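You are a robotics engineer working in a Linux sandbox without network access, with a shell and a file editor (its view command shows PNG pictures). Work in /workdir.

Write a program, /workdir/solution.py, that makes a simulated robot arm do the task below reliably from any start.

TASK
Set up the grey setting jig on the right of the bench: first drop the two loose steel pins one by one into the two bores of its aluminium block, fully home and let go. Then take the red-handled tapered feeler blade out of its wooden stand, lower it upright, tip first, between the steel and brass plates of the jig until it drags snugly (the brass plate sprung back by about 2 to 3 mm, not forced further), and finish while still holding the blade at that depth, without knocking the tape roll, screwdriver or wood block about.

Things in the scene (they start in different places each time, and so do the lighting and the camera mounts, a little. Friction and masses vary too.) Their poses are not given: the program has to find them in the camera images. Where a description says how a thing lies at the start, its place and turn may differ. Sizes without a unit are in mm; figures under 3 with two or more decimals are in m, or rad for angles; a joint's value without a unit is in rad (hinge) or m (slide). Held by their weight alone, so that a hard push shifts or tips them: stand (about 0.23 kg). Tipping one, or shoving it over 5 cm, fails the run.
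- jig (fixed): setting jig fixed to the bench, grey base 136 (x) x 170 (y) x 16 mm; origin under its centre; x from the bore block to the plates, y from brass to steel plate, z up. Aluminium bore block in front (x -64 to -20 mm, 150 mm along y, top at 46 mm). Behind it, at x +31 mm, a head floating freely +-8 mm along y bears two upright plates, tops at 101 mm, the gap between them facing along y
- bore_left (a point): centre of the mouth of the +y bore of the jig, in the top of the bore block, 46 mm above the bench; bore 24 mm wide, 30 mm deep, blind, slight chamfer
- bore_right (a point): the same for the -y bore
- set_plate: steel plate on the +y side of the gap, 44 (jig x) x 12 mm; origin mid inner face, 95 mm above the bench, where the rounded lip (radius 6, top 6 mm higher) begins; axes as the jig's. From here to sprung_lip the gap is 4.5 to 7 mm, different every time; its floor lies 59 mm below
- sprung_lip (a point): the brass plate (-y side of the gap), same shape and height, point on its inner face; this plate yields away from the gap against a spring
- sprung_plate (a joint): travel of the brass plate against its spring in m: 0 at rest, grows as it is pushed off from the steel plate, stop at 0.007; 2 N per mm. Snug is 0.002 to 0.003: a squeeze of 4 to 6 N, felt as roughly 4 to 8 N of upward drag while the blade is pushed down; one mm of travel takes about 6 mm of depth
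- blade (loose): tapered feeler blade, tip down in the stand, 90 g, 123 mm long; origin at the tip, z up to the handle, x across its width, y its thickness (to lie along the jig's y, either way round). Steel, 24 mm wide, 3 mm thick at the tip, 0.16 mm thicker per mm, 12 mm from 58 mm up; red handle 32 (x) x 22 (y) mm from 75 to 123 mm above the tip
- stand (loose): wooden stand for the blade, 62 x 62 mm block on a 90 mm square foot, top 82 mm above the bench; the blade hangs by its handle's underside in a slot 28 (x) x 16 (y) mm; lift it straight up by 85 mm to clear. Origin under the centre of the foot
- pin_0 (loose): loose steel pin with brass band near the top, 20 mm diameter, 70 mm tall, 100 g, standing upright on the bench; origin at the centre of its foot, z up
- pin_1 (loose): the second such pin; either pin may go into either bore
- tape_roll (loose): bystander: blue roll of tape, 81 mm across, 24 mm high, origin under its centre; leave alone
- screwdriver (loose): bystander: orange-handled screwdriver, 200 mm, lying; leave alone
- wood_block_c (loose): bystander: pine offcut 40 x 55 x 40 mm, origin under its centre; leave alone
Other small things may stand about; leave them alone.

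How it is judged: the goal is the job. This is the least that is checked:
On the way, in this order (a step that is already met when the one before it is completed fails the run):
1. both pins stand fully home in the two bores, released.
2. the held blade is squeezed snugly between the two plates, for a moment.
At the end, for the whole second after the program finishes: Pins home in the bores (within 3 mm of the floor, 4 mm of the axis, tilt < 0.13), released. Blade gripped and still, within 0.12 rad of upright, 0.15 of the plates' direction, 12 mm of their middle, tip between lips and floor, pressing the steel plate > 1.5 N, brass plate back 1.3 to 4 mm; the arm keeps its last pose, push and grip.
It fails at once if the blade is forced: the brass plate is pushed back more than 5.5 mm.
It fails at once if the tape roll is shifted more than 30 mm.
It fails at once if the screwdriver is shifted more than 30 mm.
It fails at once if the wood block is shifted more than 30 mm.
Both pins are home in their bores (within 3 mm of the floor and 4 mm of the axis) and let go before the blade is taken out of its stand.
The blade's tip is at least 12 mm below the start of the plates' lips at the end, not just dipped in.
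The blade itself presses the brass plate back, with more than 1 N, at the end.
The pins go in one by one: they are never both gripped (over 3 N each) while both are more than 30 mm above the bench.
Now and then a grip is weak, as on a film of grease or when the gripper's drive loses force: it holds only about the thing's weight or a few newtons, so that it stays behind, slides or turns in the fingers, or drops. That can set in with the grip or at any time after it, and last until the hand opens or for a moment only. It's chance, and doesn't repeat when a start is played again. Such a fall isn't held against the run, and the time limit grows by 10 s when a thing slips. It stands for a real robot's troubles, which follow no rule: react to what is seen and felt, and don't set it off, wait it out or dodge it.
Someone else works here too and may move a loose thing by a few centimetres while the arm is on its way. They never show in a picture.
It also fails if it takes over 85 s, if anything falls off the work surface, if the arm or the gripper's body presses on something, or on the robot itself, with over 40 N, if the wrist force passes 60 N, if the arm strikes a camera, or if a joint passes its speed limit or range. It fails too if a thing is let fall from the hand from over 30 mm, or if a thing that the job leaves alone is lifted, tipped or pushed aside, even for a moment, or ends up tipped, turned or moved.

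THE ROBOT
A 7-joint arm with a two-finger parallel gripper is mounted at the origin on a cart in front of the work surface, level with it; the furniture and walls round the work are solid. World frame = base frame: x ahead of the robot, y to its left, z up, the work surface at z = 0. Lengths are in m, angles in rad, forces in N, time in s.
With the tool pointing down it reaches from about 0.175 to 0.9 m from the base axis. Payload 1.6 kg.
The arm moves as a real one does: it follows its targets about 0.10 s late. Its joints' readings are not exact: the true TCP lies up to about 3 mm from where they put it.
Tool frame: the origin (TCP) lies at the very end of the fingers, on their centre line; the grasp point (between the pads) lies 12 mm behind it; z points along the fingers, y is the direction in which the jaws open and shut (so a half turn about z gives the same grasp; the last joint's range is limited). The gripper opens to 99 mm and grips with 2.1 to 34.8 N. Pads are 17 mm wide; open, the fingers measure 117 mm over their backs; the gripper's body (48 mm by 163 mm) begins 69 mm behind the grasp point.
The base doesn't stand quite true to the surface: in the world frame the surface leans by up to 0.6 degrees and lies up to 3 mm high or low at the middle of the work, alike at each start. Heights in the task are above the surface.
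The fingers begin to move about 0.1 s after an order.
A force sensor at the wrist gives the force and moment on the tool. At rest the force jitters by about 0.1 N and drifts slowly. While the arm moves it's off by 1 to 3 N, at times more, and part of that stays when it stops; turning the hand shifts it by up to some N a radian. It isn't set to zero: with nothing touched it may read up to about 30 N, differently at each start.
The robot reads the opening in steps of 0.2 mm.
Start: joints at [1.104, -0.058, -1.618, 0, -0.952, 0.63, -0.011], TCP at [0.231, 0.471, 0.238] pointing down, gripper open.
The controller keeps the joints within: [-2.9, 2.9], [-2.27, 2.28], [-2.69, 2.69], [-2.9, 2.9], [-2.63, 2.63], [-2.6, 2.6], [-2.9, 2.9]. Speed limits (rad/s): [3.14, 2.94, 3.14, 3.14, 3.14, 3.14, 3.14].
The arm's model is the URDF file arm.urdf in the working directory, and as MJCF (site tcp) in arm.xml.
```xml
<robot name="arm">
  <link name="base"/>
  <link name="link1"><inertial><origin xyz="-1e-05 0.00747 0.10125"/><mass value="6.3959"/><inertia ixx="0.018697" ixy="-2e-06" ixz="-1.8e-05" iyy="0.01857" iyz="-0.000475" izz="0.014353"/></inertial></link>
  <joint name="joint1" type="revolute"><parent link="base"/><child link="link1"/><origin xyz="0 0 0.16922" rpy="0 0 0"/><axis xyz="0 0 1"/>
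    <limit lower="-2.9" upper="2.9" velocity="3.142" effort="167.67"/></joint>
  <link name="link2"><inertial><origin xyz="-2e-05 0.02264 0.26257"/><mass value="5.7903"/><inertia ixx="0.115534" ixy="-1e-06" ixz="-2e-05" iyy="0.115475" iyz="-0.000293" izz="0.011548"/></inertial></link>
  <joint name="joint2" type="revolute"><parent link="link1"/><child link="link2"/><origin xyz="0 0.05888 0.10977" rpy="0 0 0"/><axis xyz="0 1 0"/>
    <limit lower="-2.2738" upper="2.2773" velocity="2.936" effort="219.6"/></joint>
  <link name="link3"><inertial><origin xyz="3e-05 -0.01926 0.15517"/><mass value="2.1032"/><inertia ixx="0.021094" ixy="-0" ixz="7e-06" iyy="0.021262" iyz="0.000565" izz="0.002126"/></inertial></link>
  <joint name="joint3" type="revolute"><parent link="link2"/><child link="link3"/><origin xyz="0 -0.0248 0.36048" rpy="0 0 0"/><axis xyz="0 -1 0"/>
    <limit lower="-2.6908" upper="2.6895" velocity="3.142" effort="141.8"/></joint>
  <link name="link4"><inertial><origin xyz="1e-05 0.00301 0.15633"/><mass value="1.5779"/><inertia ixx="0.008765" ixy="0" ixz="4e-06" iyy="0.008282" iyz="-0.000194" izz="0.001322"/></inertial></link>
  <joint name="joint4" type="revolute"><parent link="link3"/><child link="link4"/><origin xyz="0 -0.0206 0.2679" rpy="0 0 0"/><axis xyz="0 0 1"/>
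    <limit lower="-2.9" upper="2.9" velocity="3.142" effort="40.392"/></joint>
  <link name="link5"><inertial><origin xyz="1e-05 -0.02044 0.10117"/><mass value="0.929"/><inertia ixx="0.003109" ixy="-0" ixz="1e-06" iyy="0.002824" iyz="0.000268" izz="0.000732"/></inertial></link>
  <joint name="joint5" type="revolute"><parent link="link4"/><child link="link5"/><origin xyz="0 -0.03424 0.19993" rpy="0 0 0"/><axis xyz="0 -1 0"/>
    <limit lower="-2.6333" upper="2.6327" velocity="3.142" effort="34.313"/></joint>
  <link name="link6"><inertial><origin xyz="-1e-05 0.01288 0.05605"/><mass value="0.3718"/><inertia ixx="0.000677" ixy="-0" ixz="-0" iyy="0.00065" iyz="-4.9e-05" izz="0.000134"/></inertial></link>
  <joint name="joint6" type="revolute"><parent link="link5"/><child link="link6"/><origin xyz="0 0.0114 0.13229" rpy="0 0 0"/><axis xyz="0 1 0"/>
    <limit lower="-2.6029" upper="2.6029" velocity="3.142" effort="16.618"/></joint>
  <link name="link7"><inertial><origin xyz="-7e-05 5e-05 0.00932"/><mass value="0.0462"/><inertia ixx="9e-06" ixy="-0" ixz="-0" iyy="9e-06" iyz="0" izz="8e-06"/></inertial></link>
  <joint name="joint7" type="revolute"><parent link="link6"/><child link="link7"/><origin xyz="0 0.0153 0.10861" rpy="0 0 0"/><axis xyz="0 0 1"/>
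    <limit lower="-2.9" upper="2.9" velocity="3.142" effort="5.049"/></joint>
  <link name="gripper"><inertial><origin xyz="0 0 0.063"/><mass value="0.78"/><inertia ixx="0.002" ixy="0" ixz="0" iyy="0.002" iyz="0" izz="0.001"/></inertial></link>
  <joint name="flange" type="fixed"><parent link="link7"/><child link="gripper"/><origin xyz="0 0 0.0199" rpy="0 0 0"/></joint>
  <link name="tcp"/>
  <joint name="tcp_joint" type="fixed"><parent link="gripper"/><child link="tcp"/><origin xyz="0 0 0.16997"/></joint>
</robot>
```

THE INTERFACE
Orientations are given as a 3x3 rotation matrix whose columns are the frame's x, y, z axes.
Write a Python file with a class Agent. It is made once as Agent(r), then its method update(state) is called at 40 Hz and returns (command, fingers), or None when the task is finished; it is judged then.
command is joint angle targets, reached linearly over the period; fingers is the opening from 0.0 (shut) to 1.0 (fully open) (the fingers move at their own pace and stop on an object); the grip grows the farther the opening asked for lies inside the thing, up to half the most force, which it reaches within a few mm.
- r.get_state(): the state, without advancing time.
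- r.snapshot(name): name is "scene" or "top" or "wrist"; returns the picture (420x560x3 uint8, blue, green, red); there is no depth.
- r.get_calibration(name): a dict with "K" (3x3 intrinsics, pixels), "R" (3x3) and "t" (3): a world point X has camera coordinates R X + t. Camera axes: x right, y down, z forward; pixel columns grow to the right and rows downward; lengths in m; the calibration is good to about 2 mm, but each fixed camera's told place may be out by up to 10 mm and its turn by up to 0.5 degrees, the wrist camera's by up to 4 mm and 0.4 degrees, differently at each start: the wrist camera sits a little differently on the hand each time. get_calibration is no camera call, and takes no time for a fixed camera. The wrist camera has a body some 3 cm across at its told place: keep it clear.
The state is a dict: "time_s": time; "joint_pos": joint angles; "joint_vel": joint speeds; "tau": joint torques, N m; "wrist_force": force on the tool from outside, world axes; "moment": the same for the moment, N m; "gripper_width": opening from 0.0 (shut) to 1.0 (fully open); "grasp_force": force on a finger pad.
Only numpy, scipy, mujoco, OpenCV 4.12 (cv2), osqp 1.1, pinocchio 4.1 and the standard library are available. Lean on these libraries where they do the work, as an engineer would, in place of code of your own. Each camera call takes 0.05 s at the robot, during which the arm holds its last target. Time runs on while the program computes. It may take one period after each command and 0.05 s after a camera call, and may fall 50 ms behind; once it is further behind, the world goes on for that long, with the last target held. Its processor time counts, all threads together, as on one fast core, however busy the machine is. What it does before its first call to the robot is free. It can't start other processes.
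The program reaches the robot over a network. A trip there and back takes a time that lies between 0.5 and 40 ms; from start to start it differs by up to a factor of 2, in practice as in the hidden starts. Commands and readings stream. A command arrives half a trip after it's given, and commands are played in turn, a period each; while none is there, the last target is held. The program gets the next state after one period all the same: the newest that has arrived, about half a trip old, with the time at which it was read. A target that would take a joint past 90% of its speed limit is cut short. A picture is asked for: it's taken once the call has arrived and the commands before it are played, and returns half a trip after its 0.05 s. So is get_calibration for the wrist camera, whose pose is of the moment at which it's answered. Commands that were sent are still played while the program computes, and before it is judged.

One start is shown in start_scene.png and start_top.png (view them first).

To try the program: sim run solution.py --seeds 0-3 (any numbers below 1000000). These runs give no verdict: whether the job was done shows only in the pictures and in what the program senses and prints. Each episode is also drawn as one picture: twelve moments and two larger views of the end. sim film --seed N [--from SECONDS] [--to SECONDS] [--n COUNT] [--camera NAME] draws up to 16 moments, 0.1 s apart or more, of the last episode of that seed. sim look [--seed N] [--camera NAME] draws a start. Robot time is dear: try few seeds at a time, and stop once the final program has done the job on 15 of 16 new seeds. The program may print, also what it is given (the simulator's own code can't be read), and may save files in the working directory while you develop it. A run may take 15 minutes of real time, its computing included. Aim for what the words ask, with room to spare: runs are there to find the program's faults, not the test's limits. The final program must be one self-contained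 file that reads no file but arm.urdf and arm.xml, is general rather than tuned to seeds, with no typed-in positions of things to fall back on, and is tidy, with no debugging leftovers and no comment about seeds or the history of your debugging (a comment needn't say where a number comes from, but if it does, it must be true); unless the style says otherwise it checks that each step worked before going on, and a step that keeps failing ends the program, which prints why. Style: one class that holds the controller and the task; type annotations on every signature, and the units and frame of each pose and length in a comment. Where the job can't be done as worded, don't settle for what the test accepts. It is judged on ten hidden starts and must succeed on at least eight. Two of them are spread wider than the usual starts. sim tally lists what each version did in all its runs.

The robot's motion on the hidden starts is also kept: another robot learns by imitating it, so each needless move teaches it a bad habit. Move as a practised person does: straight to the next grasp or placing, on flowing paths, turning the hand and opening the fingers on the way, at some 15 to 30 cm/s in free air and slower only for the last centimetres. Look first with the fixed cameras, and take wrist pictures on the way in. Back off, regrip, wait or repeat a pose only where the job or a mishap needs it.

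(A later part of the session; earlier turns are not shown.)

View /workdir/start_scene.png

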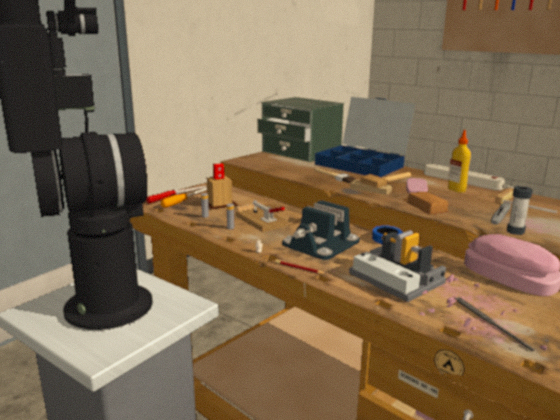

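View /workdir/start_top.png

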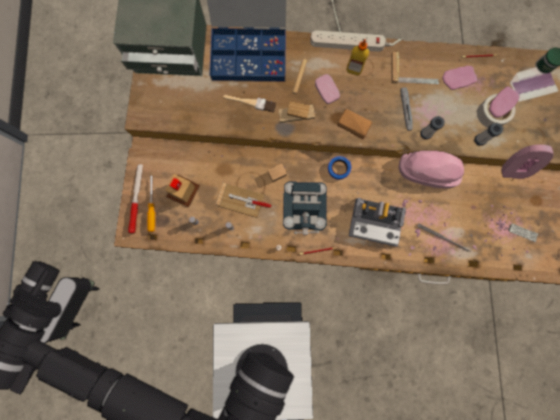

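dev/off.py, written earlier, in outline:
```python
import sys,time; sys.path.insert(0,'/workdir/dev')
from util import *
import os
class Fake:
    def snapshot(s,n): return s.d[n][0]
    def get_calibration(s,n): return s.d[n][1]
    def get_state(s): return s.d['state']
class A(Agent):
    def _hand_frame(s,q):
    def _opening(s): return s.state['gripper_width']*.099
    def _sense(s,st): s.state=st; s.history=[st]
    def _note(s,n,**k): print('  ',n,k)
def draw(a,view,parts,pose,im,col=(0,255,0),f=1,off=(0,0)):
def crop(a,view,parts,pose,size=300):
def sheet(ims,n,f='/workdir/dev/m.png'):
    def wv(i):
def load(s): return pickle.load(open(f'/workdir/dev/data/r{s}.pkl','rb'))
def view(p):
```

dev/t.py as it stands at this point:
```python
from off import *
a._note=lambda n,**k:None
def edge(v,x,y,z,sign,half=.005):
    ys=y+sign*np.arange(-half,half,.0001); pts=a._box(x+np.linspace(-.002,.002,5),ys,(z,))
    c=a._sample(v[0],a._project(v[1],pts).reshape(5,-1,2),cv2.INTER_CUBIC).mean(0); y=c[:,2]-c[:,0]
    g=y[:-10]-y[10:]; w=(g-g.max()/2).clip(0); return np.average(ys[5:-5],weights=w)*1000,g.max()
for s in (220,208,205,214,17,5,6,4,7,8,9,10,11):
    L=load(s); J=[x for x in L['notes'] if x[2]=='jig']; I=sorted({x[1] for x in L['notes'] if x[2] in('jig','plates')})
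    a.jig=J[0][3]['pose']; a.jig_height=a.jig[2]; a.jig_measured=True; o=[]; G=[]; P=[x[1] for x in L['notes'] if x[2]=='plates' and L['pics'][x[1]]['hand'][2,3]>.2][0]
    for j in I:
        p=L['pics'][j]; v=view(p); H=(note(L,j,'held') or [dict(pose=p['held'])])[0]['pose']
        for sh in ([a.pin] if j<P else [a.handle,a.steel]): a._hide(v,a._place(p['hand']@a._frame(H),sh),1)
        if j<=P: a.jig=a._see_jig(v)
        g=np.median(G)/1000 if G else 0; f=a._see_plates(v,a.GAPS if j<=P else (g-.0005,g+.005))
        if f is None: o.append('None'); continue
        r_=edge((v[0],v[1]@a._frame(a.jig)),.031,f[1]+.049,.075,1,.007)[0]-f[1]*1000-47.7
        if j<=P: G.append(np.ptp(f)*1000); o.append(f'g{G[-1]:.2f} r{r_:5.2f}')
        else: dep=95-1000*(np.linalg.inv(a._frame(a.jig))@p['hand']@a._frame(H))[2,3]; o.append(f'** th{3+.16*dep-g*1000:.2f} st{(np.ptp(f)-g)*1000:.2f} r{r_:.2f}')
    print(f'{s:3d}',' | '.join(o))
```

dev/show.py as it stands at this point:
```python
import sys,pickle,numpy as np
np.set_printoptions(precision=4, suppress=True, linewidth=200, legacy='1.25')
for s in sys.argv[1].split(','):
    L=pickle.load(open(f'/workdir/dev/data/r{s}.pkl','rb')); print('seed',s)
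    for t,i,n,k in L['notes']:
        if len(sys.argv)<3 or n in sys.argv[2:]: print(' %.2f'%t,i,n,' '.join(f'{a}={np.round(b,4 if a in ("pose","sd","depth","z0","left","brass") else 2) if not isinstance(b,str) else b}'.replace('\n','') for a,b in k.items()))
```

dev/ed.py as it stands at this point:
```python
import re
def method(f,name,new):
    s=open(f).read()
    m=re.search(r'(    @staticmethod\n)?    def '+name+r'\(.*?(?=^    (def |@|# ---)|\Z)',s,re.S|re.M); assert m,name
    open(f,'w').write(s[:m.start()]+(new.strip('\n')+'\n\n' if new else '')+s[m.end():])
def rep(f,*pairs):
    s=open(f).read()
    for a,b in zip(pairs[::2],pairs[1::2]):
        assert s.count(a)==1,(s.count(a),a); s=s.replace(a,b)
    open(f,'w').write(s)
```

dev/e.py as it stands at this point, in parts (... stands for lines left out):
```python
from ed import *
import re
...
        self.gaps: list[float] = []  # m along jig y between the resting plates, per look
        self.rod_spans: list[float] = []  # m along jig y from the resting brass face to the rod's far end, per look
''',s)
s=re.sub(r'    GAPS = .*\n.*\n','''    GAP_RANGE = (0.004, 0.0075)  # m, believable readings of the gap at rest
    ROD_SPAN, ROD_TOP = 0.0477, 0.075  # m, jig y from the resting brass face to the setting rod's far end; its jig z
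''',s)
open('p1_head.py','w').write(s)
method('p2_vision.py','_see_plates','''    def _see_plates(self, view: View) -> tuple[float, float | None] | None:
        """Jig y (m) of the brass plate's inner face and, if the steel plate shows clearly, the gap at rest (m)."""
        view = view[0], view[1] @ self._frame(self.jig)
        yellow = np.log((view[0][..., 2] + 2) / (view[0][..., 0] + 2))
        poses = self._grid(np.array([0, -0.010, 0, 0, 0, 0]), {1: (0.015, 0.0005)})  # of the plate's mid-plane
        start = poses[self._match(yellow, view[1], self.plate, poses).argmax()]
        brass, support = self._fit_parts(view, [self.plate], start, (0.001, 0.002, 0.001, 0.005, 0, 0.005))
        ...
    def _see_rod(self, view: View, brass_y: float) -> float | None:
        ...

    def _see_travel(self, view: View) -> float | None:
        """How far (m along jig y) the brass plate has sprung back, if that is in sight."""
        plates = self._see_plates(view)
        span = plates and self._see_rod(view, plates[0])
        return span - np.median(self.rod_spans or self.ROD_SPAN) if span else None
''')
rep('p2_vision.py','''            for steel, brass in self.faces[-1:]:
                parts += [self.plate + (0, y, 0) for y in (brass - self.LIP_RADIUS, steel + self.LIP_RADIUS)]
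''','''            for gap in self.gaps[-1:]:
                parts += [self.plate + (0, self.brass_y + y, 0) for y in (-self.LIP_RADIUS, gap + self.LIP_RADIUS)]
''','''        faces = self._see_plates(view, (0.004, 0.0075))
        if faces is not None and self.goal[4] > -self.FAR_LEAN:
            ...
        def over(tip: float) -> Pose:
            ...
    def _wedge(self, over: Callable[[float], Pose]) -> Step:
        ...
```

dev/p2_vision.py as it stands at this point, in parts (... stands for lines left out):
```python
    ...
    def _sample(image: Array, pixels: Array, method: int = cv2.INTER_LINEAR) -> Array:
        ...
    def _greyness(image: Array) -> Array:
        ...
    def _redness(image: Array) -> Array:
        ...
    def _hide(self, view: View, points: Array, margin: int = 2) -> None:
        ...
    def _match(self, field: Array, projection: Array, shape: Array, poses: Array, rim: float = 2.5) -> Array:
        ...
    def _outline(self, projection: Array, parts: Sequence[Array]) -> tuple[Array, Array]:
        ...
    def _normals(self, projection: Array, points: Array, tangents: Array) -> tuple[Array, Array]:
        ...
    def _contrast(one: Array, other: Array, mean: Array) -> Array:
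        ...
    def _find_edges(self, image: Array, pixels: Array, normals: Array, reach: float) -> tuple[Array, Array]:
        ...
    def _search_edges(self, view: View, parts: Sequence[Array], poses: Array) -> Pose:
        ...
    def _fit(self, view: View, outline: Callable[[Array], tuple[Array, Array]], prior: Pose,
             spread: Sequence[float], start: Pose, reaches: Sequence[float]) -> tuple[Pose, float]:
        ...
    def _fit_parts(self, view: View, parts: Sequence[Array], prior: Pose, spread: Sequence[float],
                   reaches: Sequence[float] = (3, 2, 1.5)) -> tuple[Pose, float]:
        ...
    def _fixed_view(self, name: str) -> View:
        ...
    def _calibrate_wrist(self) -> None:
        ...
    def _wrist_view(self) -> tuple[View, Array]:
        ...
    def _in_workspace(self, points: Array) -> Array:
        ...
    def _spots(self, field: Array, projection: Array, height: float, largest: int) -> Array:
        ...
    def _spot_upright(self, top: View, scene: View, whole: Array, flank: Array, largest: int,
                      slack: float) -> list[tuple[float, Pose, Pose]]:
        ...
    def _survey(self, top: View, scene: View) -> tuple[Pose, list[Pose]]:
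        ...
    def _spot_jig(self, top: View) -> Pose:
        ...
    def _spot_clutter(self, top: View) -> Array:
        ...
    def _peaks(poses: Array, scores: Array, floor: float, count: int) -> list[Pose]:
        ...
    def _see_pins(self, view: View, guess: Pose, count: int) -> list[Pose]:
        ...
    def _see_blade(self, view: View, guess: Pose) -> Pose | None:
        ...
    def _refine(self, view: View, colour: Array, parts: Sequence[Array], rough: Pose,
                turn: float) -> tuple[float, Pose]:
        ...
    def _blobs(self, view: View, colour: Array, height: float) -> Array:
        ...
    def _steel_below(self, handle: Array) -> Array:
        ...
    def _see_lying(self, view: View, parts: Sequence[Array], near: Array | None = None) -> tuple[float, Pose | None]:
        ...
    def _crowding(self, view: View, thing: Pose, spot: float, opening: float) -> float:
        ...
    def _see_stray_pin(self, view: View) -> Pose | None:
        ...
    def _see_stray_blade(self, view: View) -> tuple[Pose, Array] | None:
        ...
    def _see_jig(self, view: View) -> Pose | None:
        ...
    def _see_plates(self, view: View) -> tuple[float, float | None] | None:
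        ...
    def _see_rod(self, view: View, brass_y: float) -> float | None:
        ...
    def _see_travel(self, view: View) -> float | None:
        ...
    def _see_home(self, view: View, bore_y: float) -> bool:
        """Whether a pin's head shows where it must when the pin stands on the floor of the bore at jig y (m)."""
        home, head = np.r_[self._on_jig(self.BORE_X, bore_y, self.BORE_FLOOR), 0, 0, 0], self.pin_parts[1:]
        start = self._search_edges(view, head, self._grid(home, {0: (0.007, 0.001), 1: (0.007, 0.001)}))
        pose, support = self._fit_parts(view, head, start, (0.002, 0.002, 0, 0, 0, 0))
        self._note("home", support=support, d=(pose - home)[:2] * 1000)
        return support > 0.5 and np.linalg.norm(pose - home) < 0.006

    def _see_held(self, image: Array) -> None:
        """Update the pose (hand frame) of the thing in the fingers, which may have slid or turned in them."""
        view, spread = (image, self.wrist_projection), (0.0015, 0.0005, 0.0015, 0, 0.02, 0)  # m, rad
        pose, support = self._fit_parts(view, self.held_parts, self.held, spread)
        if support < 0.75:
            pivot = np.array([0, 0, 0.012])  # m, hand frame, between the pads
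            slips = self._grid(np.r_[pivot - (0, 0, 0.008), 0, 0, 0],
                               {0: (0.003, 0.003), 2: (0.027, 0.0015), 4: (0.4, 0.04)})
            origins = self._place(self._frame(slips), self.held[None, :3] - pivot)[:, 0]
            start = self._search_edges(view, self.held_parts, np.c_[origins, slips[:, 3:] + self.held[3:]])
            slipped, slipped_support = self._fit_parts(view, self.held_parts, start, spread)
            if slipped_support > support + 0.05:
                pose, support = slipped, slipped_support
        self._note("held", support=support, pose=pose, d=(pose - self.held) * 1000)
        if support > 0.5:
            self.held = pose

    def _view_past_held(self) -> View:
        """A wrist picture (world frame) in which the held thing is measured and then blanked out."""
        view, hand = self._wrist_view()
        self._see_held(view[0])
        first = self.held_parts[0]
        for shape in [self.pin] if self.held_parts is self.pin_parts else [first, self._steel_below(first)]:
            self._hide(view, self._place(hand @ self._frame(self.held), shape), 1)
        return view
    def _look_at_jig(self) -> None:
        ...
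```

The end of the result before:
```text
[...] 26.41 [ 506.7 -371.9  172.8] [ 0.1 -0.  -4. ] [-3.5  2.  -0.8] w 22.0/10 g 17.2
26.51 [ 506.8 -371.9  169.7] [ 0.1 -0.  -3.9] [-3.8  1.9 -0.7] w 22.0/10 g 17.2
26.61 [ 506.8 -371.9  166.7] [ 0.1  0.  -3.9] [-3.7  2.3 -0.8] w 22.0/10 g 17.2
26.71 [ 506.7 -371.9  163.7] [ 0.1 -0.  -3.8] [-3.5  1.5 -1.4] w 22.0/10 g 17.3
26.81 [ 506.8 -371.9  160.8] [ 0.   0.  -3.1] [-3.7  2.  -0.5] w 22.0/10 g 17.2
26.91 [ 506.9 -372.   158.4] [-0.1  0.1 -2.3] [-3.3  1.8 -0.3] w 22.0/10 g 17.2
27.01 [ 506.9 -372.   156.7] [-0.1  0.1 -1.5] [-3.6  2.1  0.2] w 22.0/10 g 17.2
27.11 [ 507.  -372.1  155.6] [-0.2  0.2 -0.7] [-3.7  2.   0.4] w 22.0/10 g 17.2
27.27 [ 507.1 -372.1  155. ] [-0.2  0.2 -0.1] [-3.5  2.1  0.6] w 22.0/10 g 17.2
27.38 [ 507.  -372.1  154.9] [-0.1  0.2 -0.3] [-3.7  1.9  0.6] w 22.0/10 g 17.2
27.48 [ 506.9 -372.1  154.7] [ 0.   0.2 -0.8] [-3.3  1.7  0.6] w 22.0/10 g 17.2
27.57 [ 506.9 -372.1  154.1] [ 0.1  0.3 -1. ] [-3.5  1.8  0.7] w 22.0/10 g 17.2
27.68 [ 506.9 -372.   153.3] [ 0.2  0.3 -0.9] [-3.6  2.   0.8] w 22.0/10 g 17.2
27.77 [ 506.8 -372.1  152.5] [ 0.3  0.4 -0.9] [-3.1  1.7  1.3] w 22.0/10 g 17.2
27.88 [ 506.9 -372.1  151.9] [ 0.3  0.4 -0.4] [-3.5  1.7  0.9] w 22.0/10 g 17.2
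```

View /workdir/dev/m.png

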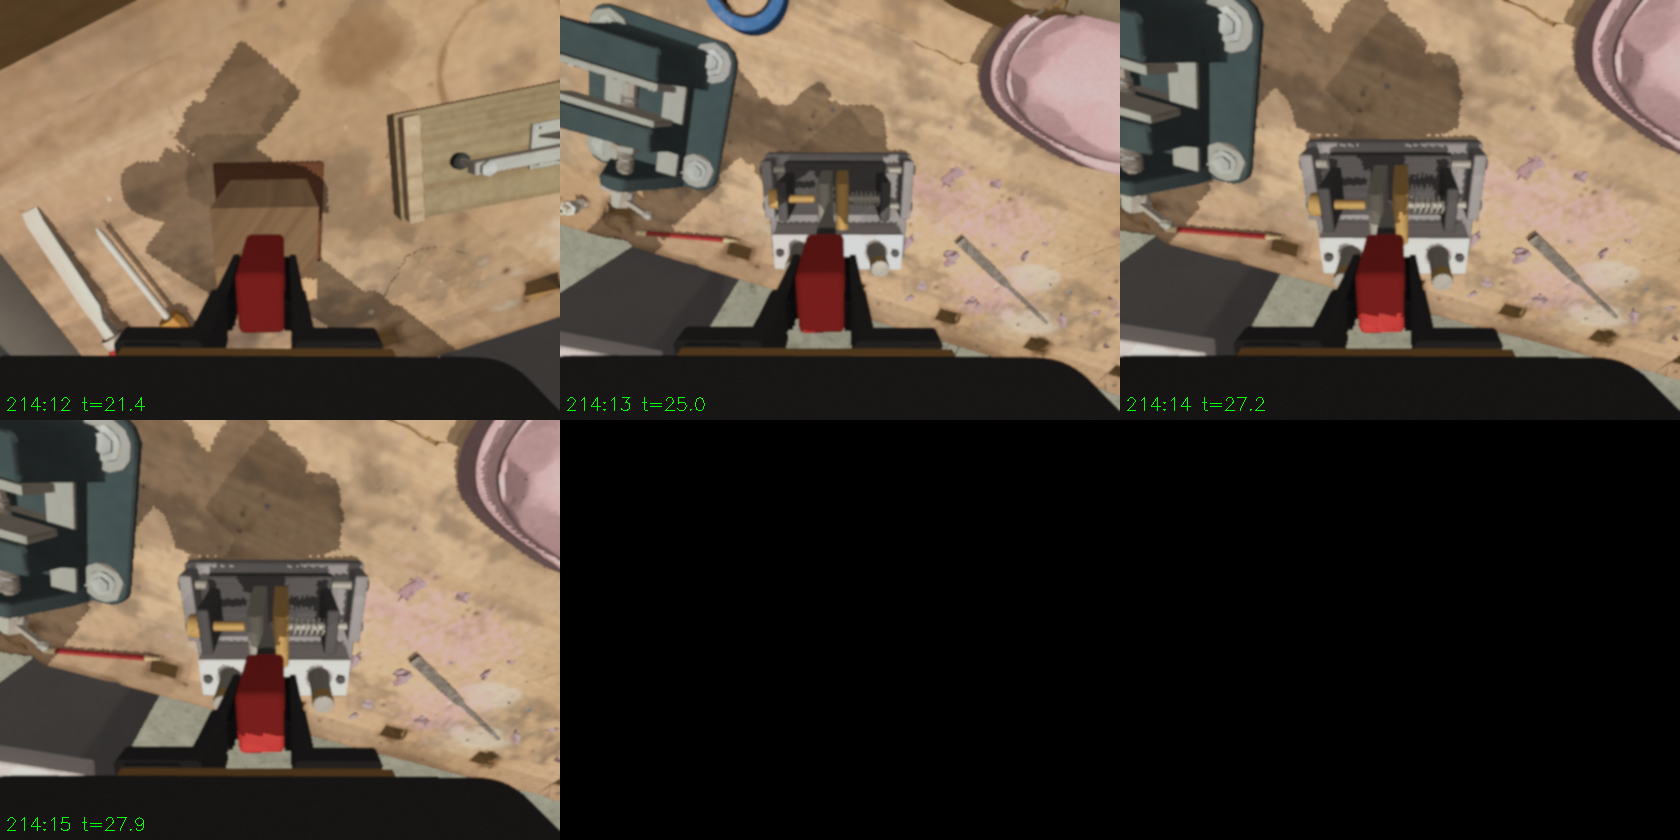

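```bash
cd /workdir; cat > dev/t.py <<'EOF'
from off import *
L=load(214); ims=[]; H0=note(L,12,'held')[0]['pose']; H1=note(L,13,'held')[0]['pose']
for j in (13,14):
    p=L['pics'][j]; v=(view(p)[0],p['W'])
    for H in (H0,H1): ims.append(crop(a,v,[a.steel,a.handle],H,600))
    ims.append(crop(a,(np.dstack([a._redness(v[0])*200]*3),v[1]),[a.steel,a.handle],H0,600))
sheet(ims,3)
EOF
python3 dev/t.py; cd dev; python3 show.py 5,6,7,13,17,205,208,220,12,15 held | cut -c1-150
```

View /workdir/dev/m.png

```text
seed 5
 3.76 4 held support=0.97 pose=[-0.0002 -0.     -0.0407 -0.      0.0022  0.    ] d=[-0.11 -0.03 -0.55 -0.    1.89  0.  ]
 7.47 5 held support=1.0 pose=[-0.0005 -0.0002 -0.041  -0.      0.0033  0.    ] d=[-0.32 -0.14 -0.32  0.    1.14  0.  ]
 13.51 8 held support=0.98 pose=[-0.0006 -0.     -0.0413 -0.      0.0036  0.    ] d=[-0.53 -0.   -1.2  -0.    3.37  0.  ]
 16.35 9 held support=0.93 pose=[-0.0006  0.     -0.0415 -0.      0.0009  0.    ] d=[ 0.05  0.03 -0.19  0.   -2.65  0.  ]
 22.57 12 held support=1.0 pose=[ 0.0007  0.     -0.0861 -0.     -0.003  -0.    ] d=[ 0.73  0.03  0.89 -0.   -3.19 -0.  ]
 26.78 13 held support=0.75 pose=[ 0.0012  0.     -0.0857 -0.     -0.004  -0.    ] d=[ 0.51 -0.02  0.42  0.   -0.95  0.  ]
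 29.23 14 held support=0.89 pose=[ 0.0015  0.     -0.0855 -0.     -0.0067 -0.    ] d=[ 0.23  0.01  0.2  -0.   -2.7  -0.  ]
seed 6
 3.96 4 held support=0.87 pose=[-0.0003 -0.     -0.0405 -0.      0.0082  0.    ] d=[-0.13 -0.05 -0.28 -0.    7.77  0.  ]
 7.72 5 held support=0.89 pose=[-0.0003  0.     -0.0404 -0.      0.0101  0.    ] d=[-0.02  0.08  0.07 -0.    1.86  0.  ]
 14.07 8 held support=0.98 pose=[-0.     -0.0001 -0.0404 -0.      0.0072  0.    ] d=[ 0.06 -0.1  -0.29 -0.    6.94  0.  ]
 17.28 9 held support=0.85 pose=[-0.0001 -0.     -0.0412 -0.      0.002   0.    ] d=[-0.03  0.08 -0.8  -0.   -5.13  0.  ]
 23.43 12 held support=0.92 pose=[ 0.0007 -0.     -0.0859 -0.     -0.0053  0.    ] d=[ 0.81 -0.04  1.14 -0.   -5.47  0.  ]
 27.50 13 held support=0.83 pose=[ 0.0012  0.0001 -0.0854 -0.     -0.0068 -0.    ] d=[ 0.53  0.12  0.57 -0.   -1.48 -0.  ]
 29.77 14 held support=0.92 pose=[ 0.0017  0.     -0.085   0.     -0.0086 -0.    ] d=[ 0.46 -0.06  0.31  0.   -1.79  0.  ]
 30.58 15 held support=0.83 pose=[ 0.0019  0.     -0.085   0.     -0.0105 -0.    ] d=[ 0.22 -0.01  0.04  0.   -1.98  0.  ]
seed 7
 3.85 4 held support=1.0 pose=[-0.0002 -0.0001 -0.0403  0.      0.0037  0.    ] d=[-0.05 -0.1  -0.13  0.    3.66  0.  ]
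 6.91 5 held support=0.92 pose=[-0.0005 -0.0001 -0.0409  0.      0.0057  0.    ] d=[-0.37 -0.   -0.61 -0.    2.04 -0.  ]
 7.55 6 held support=0.84 pose=[-0.0006 -0.0002 -0.0406  0.      0.0074  0.    ] d=[-0.07 -0.07  0.28  0.    1.67 -0.  ]
 13.39 9 held support=1.0 pose=[ 0.     -0.     -0.0404 -0.      0.0026  0.    ] d=[ 0.17 -0.05 -0.24 -0.    2.59  0.  ]
 16.48 10 held support=0.86 pose=[-0.0002  0.0001 -0.0409 -0.      0.0029  0.    ] d=[-0.18  0.11 -0.47 -0.    0.29  0.  ]
 22.43 13 held support=1.0 pose=[ 0.0006  0.0001 -0.0859 -0.     -0.0047 -0.    ] d=[ 0.63  0.06  1.01 -0.   -4.72 -0.  ]
 26.22 14 held support=0.94 pose=[ 0.0007  0.0002 -0.0862  0.     -0.0037 -0.    ] d=[ 0.1   0.15 -0.21  0.    1.06 -0.  ]
 29.56 15 held support=0.94 pose=[ 0.0011  0.0001 -0.0857  0.     -0.0062 -0.    ] d=[ 0.41 -0.1   0.44 -0.   -2.53  0.  ]
seed 13
 3.73 4 held support=0.99 pose=[ 0.0003 -0.     -0.0397  0.     -0.0036 -0.    ] d=[ 0.32 -0.04  0.07  0.   -3.69 -0.  ]
 7.12 5 held support=0.87 pose=[-0.0001 -0.0001 -0.0402 -0.     -0.0017 -0.    ] d=[-0.39 -0.04 -0.5  -0.    1.86 -0.  ]
 13.71 8 held support=0.98 pose=[-0.0001 -0.0002 -0.0401 -0.      0.0035  0.    ] d=[ 0.15 -0.17 -0.24 -0.    2.97  0.  ]
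 16.62 9 held support=0.82 pose=[-0.0002 -0.0001 -0.041  -0.     -0.0009  0.    ] d=[-0.17  0.02 -0.92 -0.   -4.46 -0.  ]
 22.52 12 held support=0.97 pose=[ 0.0001  0.0002 -0.0867  0.     -0.0029 -0.    ] d=[ 0.15  0.18  0.5   0.   -3.13 -0.  ]
 26.31 13 held support=0.94 pose=[-0.0001  0.0003 -0.0871  0.     -0.0024 -0.    ] d=[-0.17  0.15 -0.45  0.    0.54 -0.  ]
 28.72 14 held support=0.97 pose=[ 0.0002  0.0003 -0.087   0.     -0.0039 -0.    ] d=[ 0.28 -0.05  0.1   0.   -1.48  0.  ]
seed 17
 3.57 4 held support=0.99 pose=[-0.0003 -0.     -0.0405 -0.      0.0079  0.    ] d=[-0.14 -0.01 -0.29 -0.    7.12  0.  ]
 6.86 5 held support=0.97 pose=[ 0.      0.     -0.0408 -0.      0.0013  0.    ] d=[ 0.35  0.04 -0.3  -0.   -6.65  0.  ]
 12.50 8 held support=0.89 pose=[-0.0005  0.     -0.0404  0.      0.0066  0.    ] d=[-0.22  0.   -0.34  0.    5.8   0.  ]
 14.93 9 held support=0.83 pose=[-0.0001  0.0001 -0.0404  0.      0.0021  0.    ] d=[ 0.35  0.14  0.02  0.   -4.46  0.  ]
 20.55 12 held support=0.97 pose=[ 0.0005  0.0001 -0.0861  0.     -0.0051 -0.    ] d=[ 0.66  0.07  1.02  0.   -5.62 -0.  ]
 24.09 13 held support=0.95 pose=[ 0.0011  0.0001 -0.0857  0.     -0.0053 -0.    ] d=[ 0.6   0.08  0.46  0.   -0.23 -0.  ]
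 26.51 14 held support=0.97 pose=[ 0.0016  0.0002 -0.0851  0.     -0.0088 -0.    ] d=[ 0.48  0.    0.56  0.   -3.47  0.  ]
seed 205
 3.52 4 held support=0.88 pose=[ 0.     -0.0002 -0.0401 -0.      0.0057  0.    ] d=[ 0.09 -0.24 -0.14 -0.    5.28  0.  ]
 6.97 5 held support=0.99 pose=[-0.0005 -0.0003 -0.0407 -0.      0.0101  0.    ] d=[-0.53 -0.04 -0.59  0.    4.4   0.  ]
 13.47 8 held support=0.89 pose=[-0.     -0.0001 -0.0399 -0.      0.0046  0.    ] d=[ 0.1  -0.15 -0.1  -0.    4.3   0.  ]
 16.51 9 held support=0.96 pose=[-0.0004 -0.0002 -0.0405 -0.      0.0067  0.    ] d=[-0.4  -0.08 -0.55 -0.    2.08  0.  ]
 22.28 12 held support=0.86 pose=[ 0.0005  0.0002 -0.0863  0.     -0.0037 -0.    ] d=[ 0.73  0.16  1.03  0.   -4.43 -0.  ]
 25.90 13 held support=0.89 pose=[ 0.0008  0.     -0.0864  0.     -0.0049  0.    ] d=[ 0.26 -0.14 -0.08  0.   -1.12  0.  ]
 28.29 14 held support=0.89 pose=[ 0.0008 -0.     -0.0865  0.     -0.0058  0.    ] d=[ 0.02 -0.04 -0.07  0.   -0.94  0.  ]
seed 208
 3.36 4 held support=0.99 pose=[ 0.0001  0.     -0.0406  0.      0.0024  0.    ] d=[ 0.12  0.02 -0.68  0.    1.98  0.  ]
 6.94 5 held support=0.97 pose=[-0.0003 -0.     -0.0411 -0.      0.0043 -0.    ] d=[-0.35 -0.03 -0.47 -0.    1.82 -0.  ]
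 12.69 8 held support=0.98 pose=[ 0.      0.     -0.0403 -0.      0.0044  0.    ] d=[ 0.13  0.02 -0.37 -0.    4.13  0.  ]
 15.28 9 held support=0.92 pose=[-0.0002  0.     -0.0409 -0.      0.0039  0.    ] d=[-0.2   0.03 -0.55 -0.   -0.56  0.  ]
 21.16 12 held support=1.0 pose=[ 0.0006  0.0003 -0.0864  0.     -0.0013 -0.    ] d=[ 0.67  0.26  0.72  0.   -1.67 -0.  ]
 24.87 13 held support=0.95 pose=[ 0.001   0.0003 -0.0862  0.     -0.0029 -0.    ] d=[ 0.36  0.05  0.18  0.   -1.6  -0.  ]
 26.88 14 held support=0.97 pose=[ 0.0011  0.0003 -0.0864  0.     -0.0049 -0.    ] d=[ 0.12 -0.   -0.12  0.   -2.06  0.  ]
seed 220
 3.69 4 held support=0.9 pose=[-0.0003 -0.0001 -0.04    0.      0.0067  0.    ] d=[-0.22 -0.06 -0.01  0.    6.28  0.  ]
 7.16 5 held support=0.82 pose=[-0.     -0.0001 -0.0404  0.     -0.0004  0.    ] d=[ 0.25 -0.04 -0.41  0.   -7.11  0.  ]
 13.43 8 held support=0.94 pose=[-0.0002 -0.     -0.0404  0.      0.0057  0.    ] d=[-0.02 -0.03 -0.48  0.    5.02  0.  ]
 16.51 9 held support=0.77 pose=[-0.     -0.0001 -0.0411  0.     -0.0009  0.    ] d=[ 0.16 -0.06 -0.67  0.   -6.6   0.  ]
 22.25 12 held support=0.92 pose=[-0.0002  0.0001 -0.087   0.     -0.0004 -0.    ] d=[-0.02  0.07 -0.17  0.   -0.97 -0.  ]
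 25.87 13 held support=0.86 pose=[ 0.0004  0.0001 -0.0865  0.     -0.0014 -0.    ] d=[ 0.6   0.08  0.54  0.   -0.94 -0.  ]
 28.15 14 held support=0.92 pose=[ 0.0009  0.0002 -0.086   0.     -0.0048 -0.    ] d=[ 0.51  0.03  0.56  0.   -3.38  0.  ]
seed 12
 3.48 4 held support=1.0 pose=[-0.0005 -0.0001 -0.0401 -0.      0.0074  0.    ] d=[-0.38 -0.08 -0.26 -0.    7.07  0.  ]
 10.85 7 held support=0.82 pose=[-0.0258 -0.0002  0.0035 -0.      1.3695  0.    ] d=[ 1.39 -0.21 -0.12 -0.   -1.09  0.  ]
 13.39 8 held support=0.87 pose=[-0.0257 -0.0003  0.003  -0.      1.367   0.    ] d=[ 0.04 -0.07 -0.49 -0.   -2.47  0.  ]
 15.88 9 held support=0.84 pose=[-0.0254 -0.0003  0.0034 -0.      1.3626  0.    ] d=[ 0.28 -0.04  0.41 -0.   -4.42  0.  ]
 23.79 12 held support=0.97 pose=[-0.0007 -0.     -0.0406 -0.      0.0057  0.    ] d=[-0.2  -0.03 -0.31 -0.    4.61  0.  ]
 26.63 13 held support=0.94 pose=[-0.0009  0.     -0.0411  0.      0.0052  0.    ] d=[-0.22  0.05 -0.48  0.   -0.53 -0.  ]
 32.31 16 held support=0.97 pose=[ 0.0008  0.0001 -0.086   0.     -0.0006 -0.    ] d=[ 0.88  0.08  0.81  0.   -0.84 -0.  ]
 39.90 19 held support=0.8 pose=[-0.094   0.0003 -0.0093  0.      1.3718 -0.    ] d=[ 0.94  0.31  0.91  0.    0.91 -0.  ]
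 42.82 20 held support=0.9 pose=[-0.0936  0.0003 -0.0086  0.      1.3748 -0.    ] d=[ 0.38 -0.06  0.7   0.    3.02 -0.  ]
 44.91 21 held support=0.8 pose=[-0.0937  0.0003 -0.0083  0.      1.3771 -0.    ] d=[-0.15  0.08  0.27  0.    2.3  -0.  ]
 47.10 22 held support=0.76 pose=[-0.0939  0.0004 -0.0082  0.      1.38   -0.    ] d=[-0.2   0.04  0.09  0.    2.91 -0.  ]
seed 15
 3.40 4 held support=0.95 pose=[-0.0004  0.0001 -0.0399  0.      0.0015  0.    ] d=[-0.26  0.14  0.21  0.    1.04  0.  ]
 7.12 5 held support=0.95 pose=[-0.0005  0.0002 -0.0399  0.      0.0042  0.    ] d=[-0.13  0.06 -0.01  0.    2.72  0.  ]
 13.48 8 held support=1.0 pose=[-0.0005 -0.0001 -0.0398  0.      0.0055  0.    ] d=[-0.27 -0.06  0.16  0.    4.75  0.  ]
 20.57 11 held support=0.99 pose=[-0.0457 -0.0001 -0.0007  0.      1.3598 -0.    ] d=[  1.05  -0.06  -0.32   0.   -10.86  -0.  ]
 23.13 12 held support=0.93 pose=[-0.0454 -0.0001 -0.0011  0.      1.3482 -0.    ] d=[  0.35  -0.03  -0.38   0.   -11.61  -0.  ]
 25.68 13 held support=0.85 pose=[-0.0448 -0.0001 -0.0006  0.      1.343  -0.    ] d=[ 0.63  0.    0.47  0.   -5.17 -0.  ]
 34.37 16 held support=0.94 pose=[ 0.0004  0.0001 -0.086   0.     -0.0054 -0.    ] d=[ 0.56  0.06  1.09  0.   -5.69 -0.  ]
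 43.27 20 held support=0.92 pose=[-0.0855  0.0002 -0.0369  0.      1.0823 -0.    ] d=[ 0.53  0.21  3.38  0.   11.95 -0.  ]
 46.68 21 held support=0.93 pose=[-0.0859  0.0002 -0.0362  0.      1.0915 -0.    ] d=[-0.43 -0.05  0.76  0.    9.26 -0.  ]
 48.45 22 held support=0.87 pose=[-0.0862  0.0002 -0.0358  0.      1.0947 -0.    ] d=[-0.25  0.05  0.36  0.    3.23 -0.  ]
 50.82 23 held support=0.92 pose=[-0.0865  0.0003 -0.0357  0.      1.0984 -0.    ] d=[-0.26  0.05  0.09  0.    3.62 -0.  ]
```

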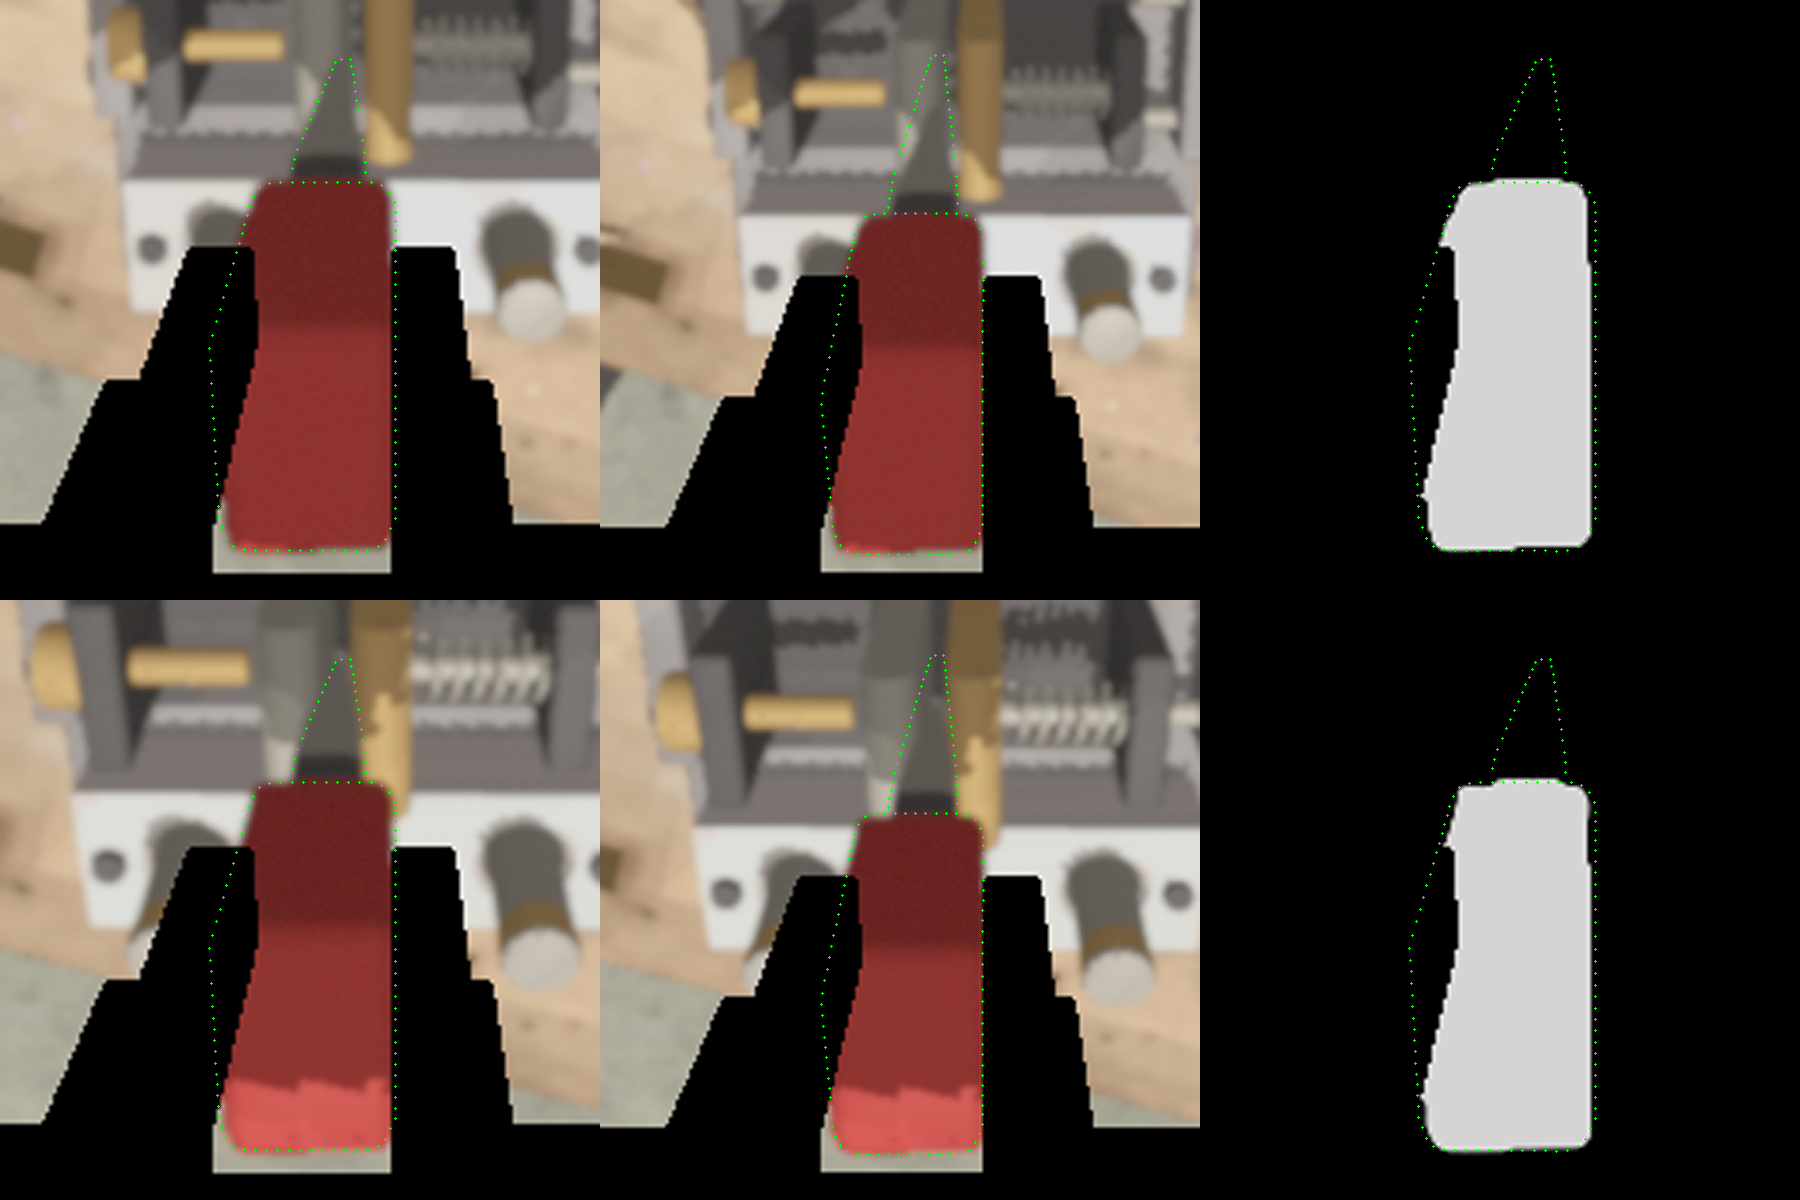

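```bash
cd /workdir/dev; cat > e.py <<'EOF'
from ed import *
method('p2_vision.py','_see_held','''    def _see_held(self, image: Array) -> None:
        """Update the pose (hand frame) of the thing in the fingers, which may have slid or turned in them.

        Its outline cannot tell a turn from a shift across the pads, so a slip is taken to be without such a shift.
        """
        view = image, self.wrist_projection
        pose, support = self._fit_parts(view, self.held_parts, self.held, (0.0015, 0.0005, 0.0015, 0, 0.02, 0))
        if support < 0.75:
            pivot = np.array([0, 0, 0.012, 0, 0, 0])  # pose between the pads, hand frame
            about_pivot = self._frame(self.held - pivot)
            parts = [self._place(about_pivot, part) for part in self.held_parts]
            slips = self._grid(pivot - (0, 0, 0.008, 0, 0, 0), {2: (0.027, 0.00075), 4: (0.4, 0.02)})
            slip, slip_support = self._fit_parts(view, parts, self._search_edges(view, parts, slips),
                                                 (0, 0.0005, 0.0015, 0, 0.01, 0))
            if slip_support > support + 0.1:
                pose, support = np.r_[(self._frame(slip) @ about_pivot)[:3, 3], (self.held + slip)[3:]], slip_support
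        self._note("held", support=support, pose=pose, d=(pose - self.held) * 1000)
        if support > 0.5:
            self.held = pose
''')
EOF
python3 e.py; cat > t.py <<'EOF'
from off import *
N=[]; a._note=lambda n,**k:N.append(k); R={}
for s in (214,220,208,205,17,5,6,13):
    L=load(s); H=[(j,k['pose']) for t,j,n,k in L['notes'] if n=='held']
    for i in (0,2,4):
        T=H[i][1]; p=L['pics'][H[i+1][0]]; im=view(p)[0]; a.held_parts=a.pin_parts if i<4 else [a.handle]
        for dz,dp in ((0,0),(.002,0),(.004,0),(.01,0),(.02,0),(0,.04),(0,-.04),(0,.08),(0,-.08),(0,.13),(0,-.13),(.005,.15),(.01,-.25)):
            pv=np.array([0,0,.012]); a.held=np.r_[a._frame(np.array([0,0,0,0,-dp,0]))[:3,:3]@(T[:3]-pv+[0,0,dz])+pv,0,T[4]-dp,0]
            t=time.process_time(); a._see_held(im); R.setdefault((i==4,dz,dp),[]).append(np.r_[(a.held-T)[[0,2,4]]*1000,N[-1]['support'],1000*(time.process_time()-t)])
for k,v in sorted(R.items()): v=np.array(v); print(k,'median',np.median(abs(v[:,:3]),0).round(1),'max',abs(v[:,:3]).max(0).round(1),'sup',v[:,3].min().round(2),'ms',v[:,4].max().round())
EOF
cd ..; python3 dev/t.py
```

```text
(False, 0, -0.13) median [0.4 0.1 7.3] max [ 26.3  17.6 529.7] sup 0.77 ms 33.0
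(False, 0, -0.08) median [0.1 0.2 2.7] max [ 1.   0.7 19.8] sup 0.78 ms 34.0
(False, 0, -0.04) median [ 1.   0.4 14.2] max [ 1.6  0.8 19.8] sup 0.72 ms 36.0
(False, 0, 0) median [0.2 0.4 2.4] max [0.5 0.9 7.1] sup 0.77 ms 15.0
(False, 0, 0.04) median [ 0.9  0.3 16. ] max [ 1.9  0.7 31.1] sup 0.72 ms 32.0
(False, 0, 0.08) median [0.1 0.1 2.6] max [ 1.   0.7 19.8] sup 0.78 ms 36.0
(False, 0, 0.13) median [0.4 0.1 6.9] max [ 0.6  0.5 11.5] sup 0.77 ms 35.0
(False, 0.002, 0) median [0.3 0.5 4. ] max [ 1.   1.1 20. ] sup 0.74 ms 29.0
(False, 0.004, 0) median [0.5 0.8 7.2] max [ 1.   2.4 20.2] sup 0.76 ms 32.0
(False, 0.005, 0.15) median [0.3 0.1 6.1] max [ 1.4  1.1 28.6] sup 0.74 ms 38.0
(False, 0.01, -0.25) median [0.3 0.2 7.4] max [ 1.2  1.3 27.5] sup 0.73 ms 34.0
(False, 0.01, 0) median [0.1 0.2 2. ] max [ 1.5  1.5 34.3] sup 0.78 ms 61.0
(False, 0.02, 0) median [0.1 0.2 2.4] max [ 1.2  2.1 36.1] sup 0.71 ms 40.0
(True, 0, -0.13) median [ 4.6  0.4 46.8] max [ 12.9   1.9 122. ] sup 0.55 ms 26.0
(True, 0, -0.08) median [ 3.7  0.4 37.4] max [ 7.9  1.1 75.3] sup 0.62 ms 25.0
(True, 0, -0.04) median [ 3.1  0.4 36.9] max [ 3.9  1.6 39.5] sup 0.7 ms 23.0
(True, 0, 0) median [0.4 0.4 0.9] max [0.6 0.6 1.6] sup 0.65 ms 22.0
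(True, 0, 0.04) median [ 3.3  0.7 38.5] max [ 3.7  1.5 40.8] sup 0.7 ms 22.0
(True, 0, 0.08) median [ 6.4  1.7 79. ] max [ 7.1  2.2 82.4] sup 0.7 ms 22.0
(True, 0, 0.13) median [ 2.8  0.3 28.5] max [ 12.7   0.9 130. ] sup 0.48 ms 27.0
(True, 0.002, 0) median [0.4 1.3 6.9] max [0.5 1.5 7.7] sup 0.65 ms 27.0
(True, 0.004, 0) median [ 2.7  0.4 29.1] max [ 5.5  4.  58.3] sup 0.49 ms 28.0
(True, 0.005, 0.15) median [ 4.3  0.5 46.2] max [ 4.6  0.8 49.8] sup 0.51 ms 26.0
(True, 0.01, -0.25) median [ 6.   0.9 68.6] max [ 21.8  12.  260.6] sup 0.54 ms 27.0
(True, 0.01, 0) median [ 3.5  0.7 40.1] max [ 6.9  1.5 77.1] sup 0.65 ms 26.0
(True, 0.02, 0) median [ 7.   2.3 89.2] max [ 12.5   3.9 159.3] sup 0.51 ms 27.0
```

```bash
cd /workdir/dev; cat > e.py <<'EOF'
from ed import *
method('p2_vision.py','_see_held','''    def _see_held(self, image: Array) -> None:
        """Update the pose (hand frame) of the thing in the fingers, which may have slid or turned in them.

        Its outline can hardly tell a turn from a shift across the pads, so the simplest account that fits is taken:
        it has stayed put, or else slid, or else also turned about the pads.
        """
        view, pivot = (image, self.wrist_projection), np.array([0, 0, 0.012, 0, 0, 0])  # between the pads, hand frame
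        about_pivot = self._frame(self.held - pivot)
        parts = [self._place(about_pivot, part) for part in self.held_parts]
        shifted, turned = (0.0015, 0.0005, 0.0015, 0, 0.005, 0), (0.0003, 0.0005, 0.0015, 0, 0.02, 0)  # m, rad
        pose, support = self._fit_parts(view, parts, pivot, shifted)
        for span, spread in (({0: (0.001, 0.0005)}, shifted), ({4: (0.36, 0.02)}, turned)):
            if support < 0.75:
                slips = self._grid(pivot - (0, 0, 0.008, 0, 0, 0), {2: (0.027, 0.00075), **span})
                slip, slip_support = self._fit_parts(view, parts, self._search_edges(view, parts, slips), spread)
                if slip_support > support + 0.12:
                    pose, support = slip, slip_support
        if support > 0.45:
            self.held = np.r_[(self._frame(pose) @ about_pivot)[:3, 3], (self.held + pose)[3:]]
        self._note("held", support=support, pose=self.held, d=(pose - pivot) * 1000)
''')
EOF
python3 e.py; sed -i 's/(.004,0),(.01,0)/(.003,0),(.004,0),(-.005,0),(.01,0)/' t.py; cd ..; python3 dev/t.py
```

```text
(False, -0.005, 0) median [0.8 1.3 0.8] max [ 1.5  2.9 20.5] sup 0.78 ms 33.0
(False, 0, -0.13) median [0.3 0.2 5.2] max [ 1.8  1.1 35.3] sup 0.74 ms 41.0
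(False, 0, -0.08) median [0.3 0.2 3.7] max [ 1.   0.7 19.6] sup 0.79 ms 42.0
(False, 0, -0.04) median [0.4 0.2 6.9] max [ 2.5  0.7 39. ] sup 0.76 ms 37.0
(False, 0, 0) median [0.2 0.4 0.6] max [0.5 0.8 2. ] sup 0.72 ms 33.0
(False, 0, 0.04) median [0.4 0.2 6.9] max [ 2.3  1.1 39.2] sup 0.72 ms 48.0
(False, 0, 0.08) median [0.2 0.1 3.6] max [ 1.   0.7 19.6] sup 0.79 ms 47.0
(False, 0, 0.13) median [0.3 0.2 5.2] max [ 0.8  0.7 16.6] sup 0.74 ms 41.0
(False, 0.002, 0) median [0.3 0.5 1. ] max [ 1.   0.9 20.2] sup 0.74 ms 35.0
(False, 0.003, 0) median [0.5 0.9 1.2] max [0.9 1.4 3.5] sup 0.67 ms 37.0
(False, 0.004, 0) median [0.6 1.2 1.2] max [1.2 1.9 4.4] sup 0.69 ms 34.0
(False, 0.005, 0.15) median [0.2 0.2 3.9] max [ 1.   0.9 22.3] sup 0.77 ms 44.0
(False, 0.01, -0.25) median [0.2 0.2 4.6] max [ 1.   1.3 24.2] sup 0.75 ms 41.0
(False, 0.01, 0) median [0.5 1.  0.6] max [1.  1.8 1.4] sup 0.72 ms 37.0
(False, 0.02, 0) median [0.5 0.9 0.8] max [0.9 1.7 1.4] sup 0.73 ms 38.0
(True, -0.005, 0) median [0.7 0.7 0.2] max [1.4 4.7 0.4] sup 0.64 ms 27.0
(True, 0, -0.13) median [ 4.1  0.5 42.5] max [ 13.4   2.3 129.7] sup 0.57 ms 27.0
(True, 0, -0.08) median [ 3.3  0.4 34. ] max [ 8.4  1.3 79.9] sup 0.65 ms 27.0
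(True, 0, -0.04) median [ 2.4  0.3 35.6] max [ 3.6  2.4 39.3] sup 0.68 ms 27.0
(True, 0, 0) median [0.4 0.5 0.6] max [0.6 0.6 0.7] sup 0.65 ms 27.0
(True, 0, 0.04) median [ 3.5  0.8 39.4] max [ 3.7  1.6 39.8] sup 0.62 ms 28.0
(True, 0, 0.08) median [ 6.2  2.2 78.5] max [ 6.9  3.  79.5] sup 0.68 ms 27.0
(True, 0, 0.13) median [ 6.4  1.6 79.6] max [ 10.2   3.3 128.7] sup 0.7 ms 27.0
(True, 0.002, 0) median [0.8 1.  0.1] max [1.  1.1 0.7] sup 0.59 ms 27.0
(True, 0.003, 0) median [0.8 1.  0.5] max [1.1 1.4 0.9] sup 0.72 ms 27.0
(True, 0.004, 0) median [0.6 0.6 0.3] max [0.8 1.1 0.4] sup 0.72 ms 26.0
(True, 0.005, 0.15) median [ 7.9  1.4 98.7] max [ 11.8   3.7 149.7] sup 0.56 ms 28.0
(True, 0.01, -0.25) median [ 6.3  1.6 73. ] max [ 21.5  11.7 250.4] sup 0.66 ms 28.0
(True, 0.01, 0) median [0.6 0.6 0.3] max [0.8 1.1 0.4] sup 0.72 ms 27.0
(True, 0.02, 0) median [0.8 0.8 0.3] max [ 4.3  2.  55.9] sup 0.7 ms 27.0
```

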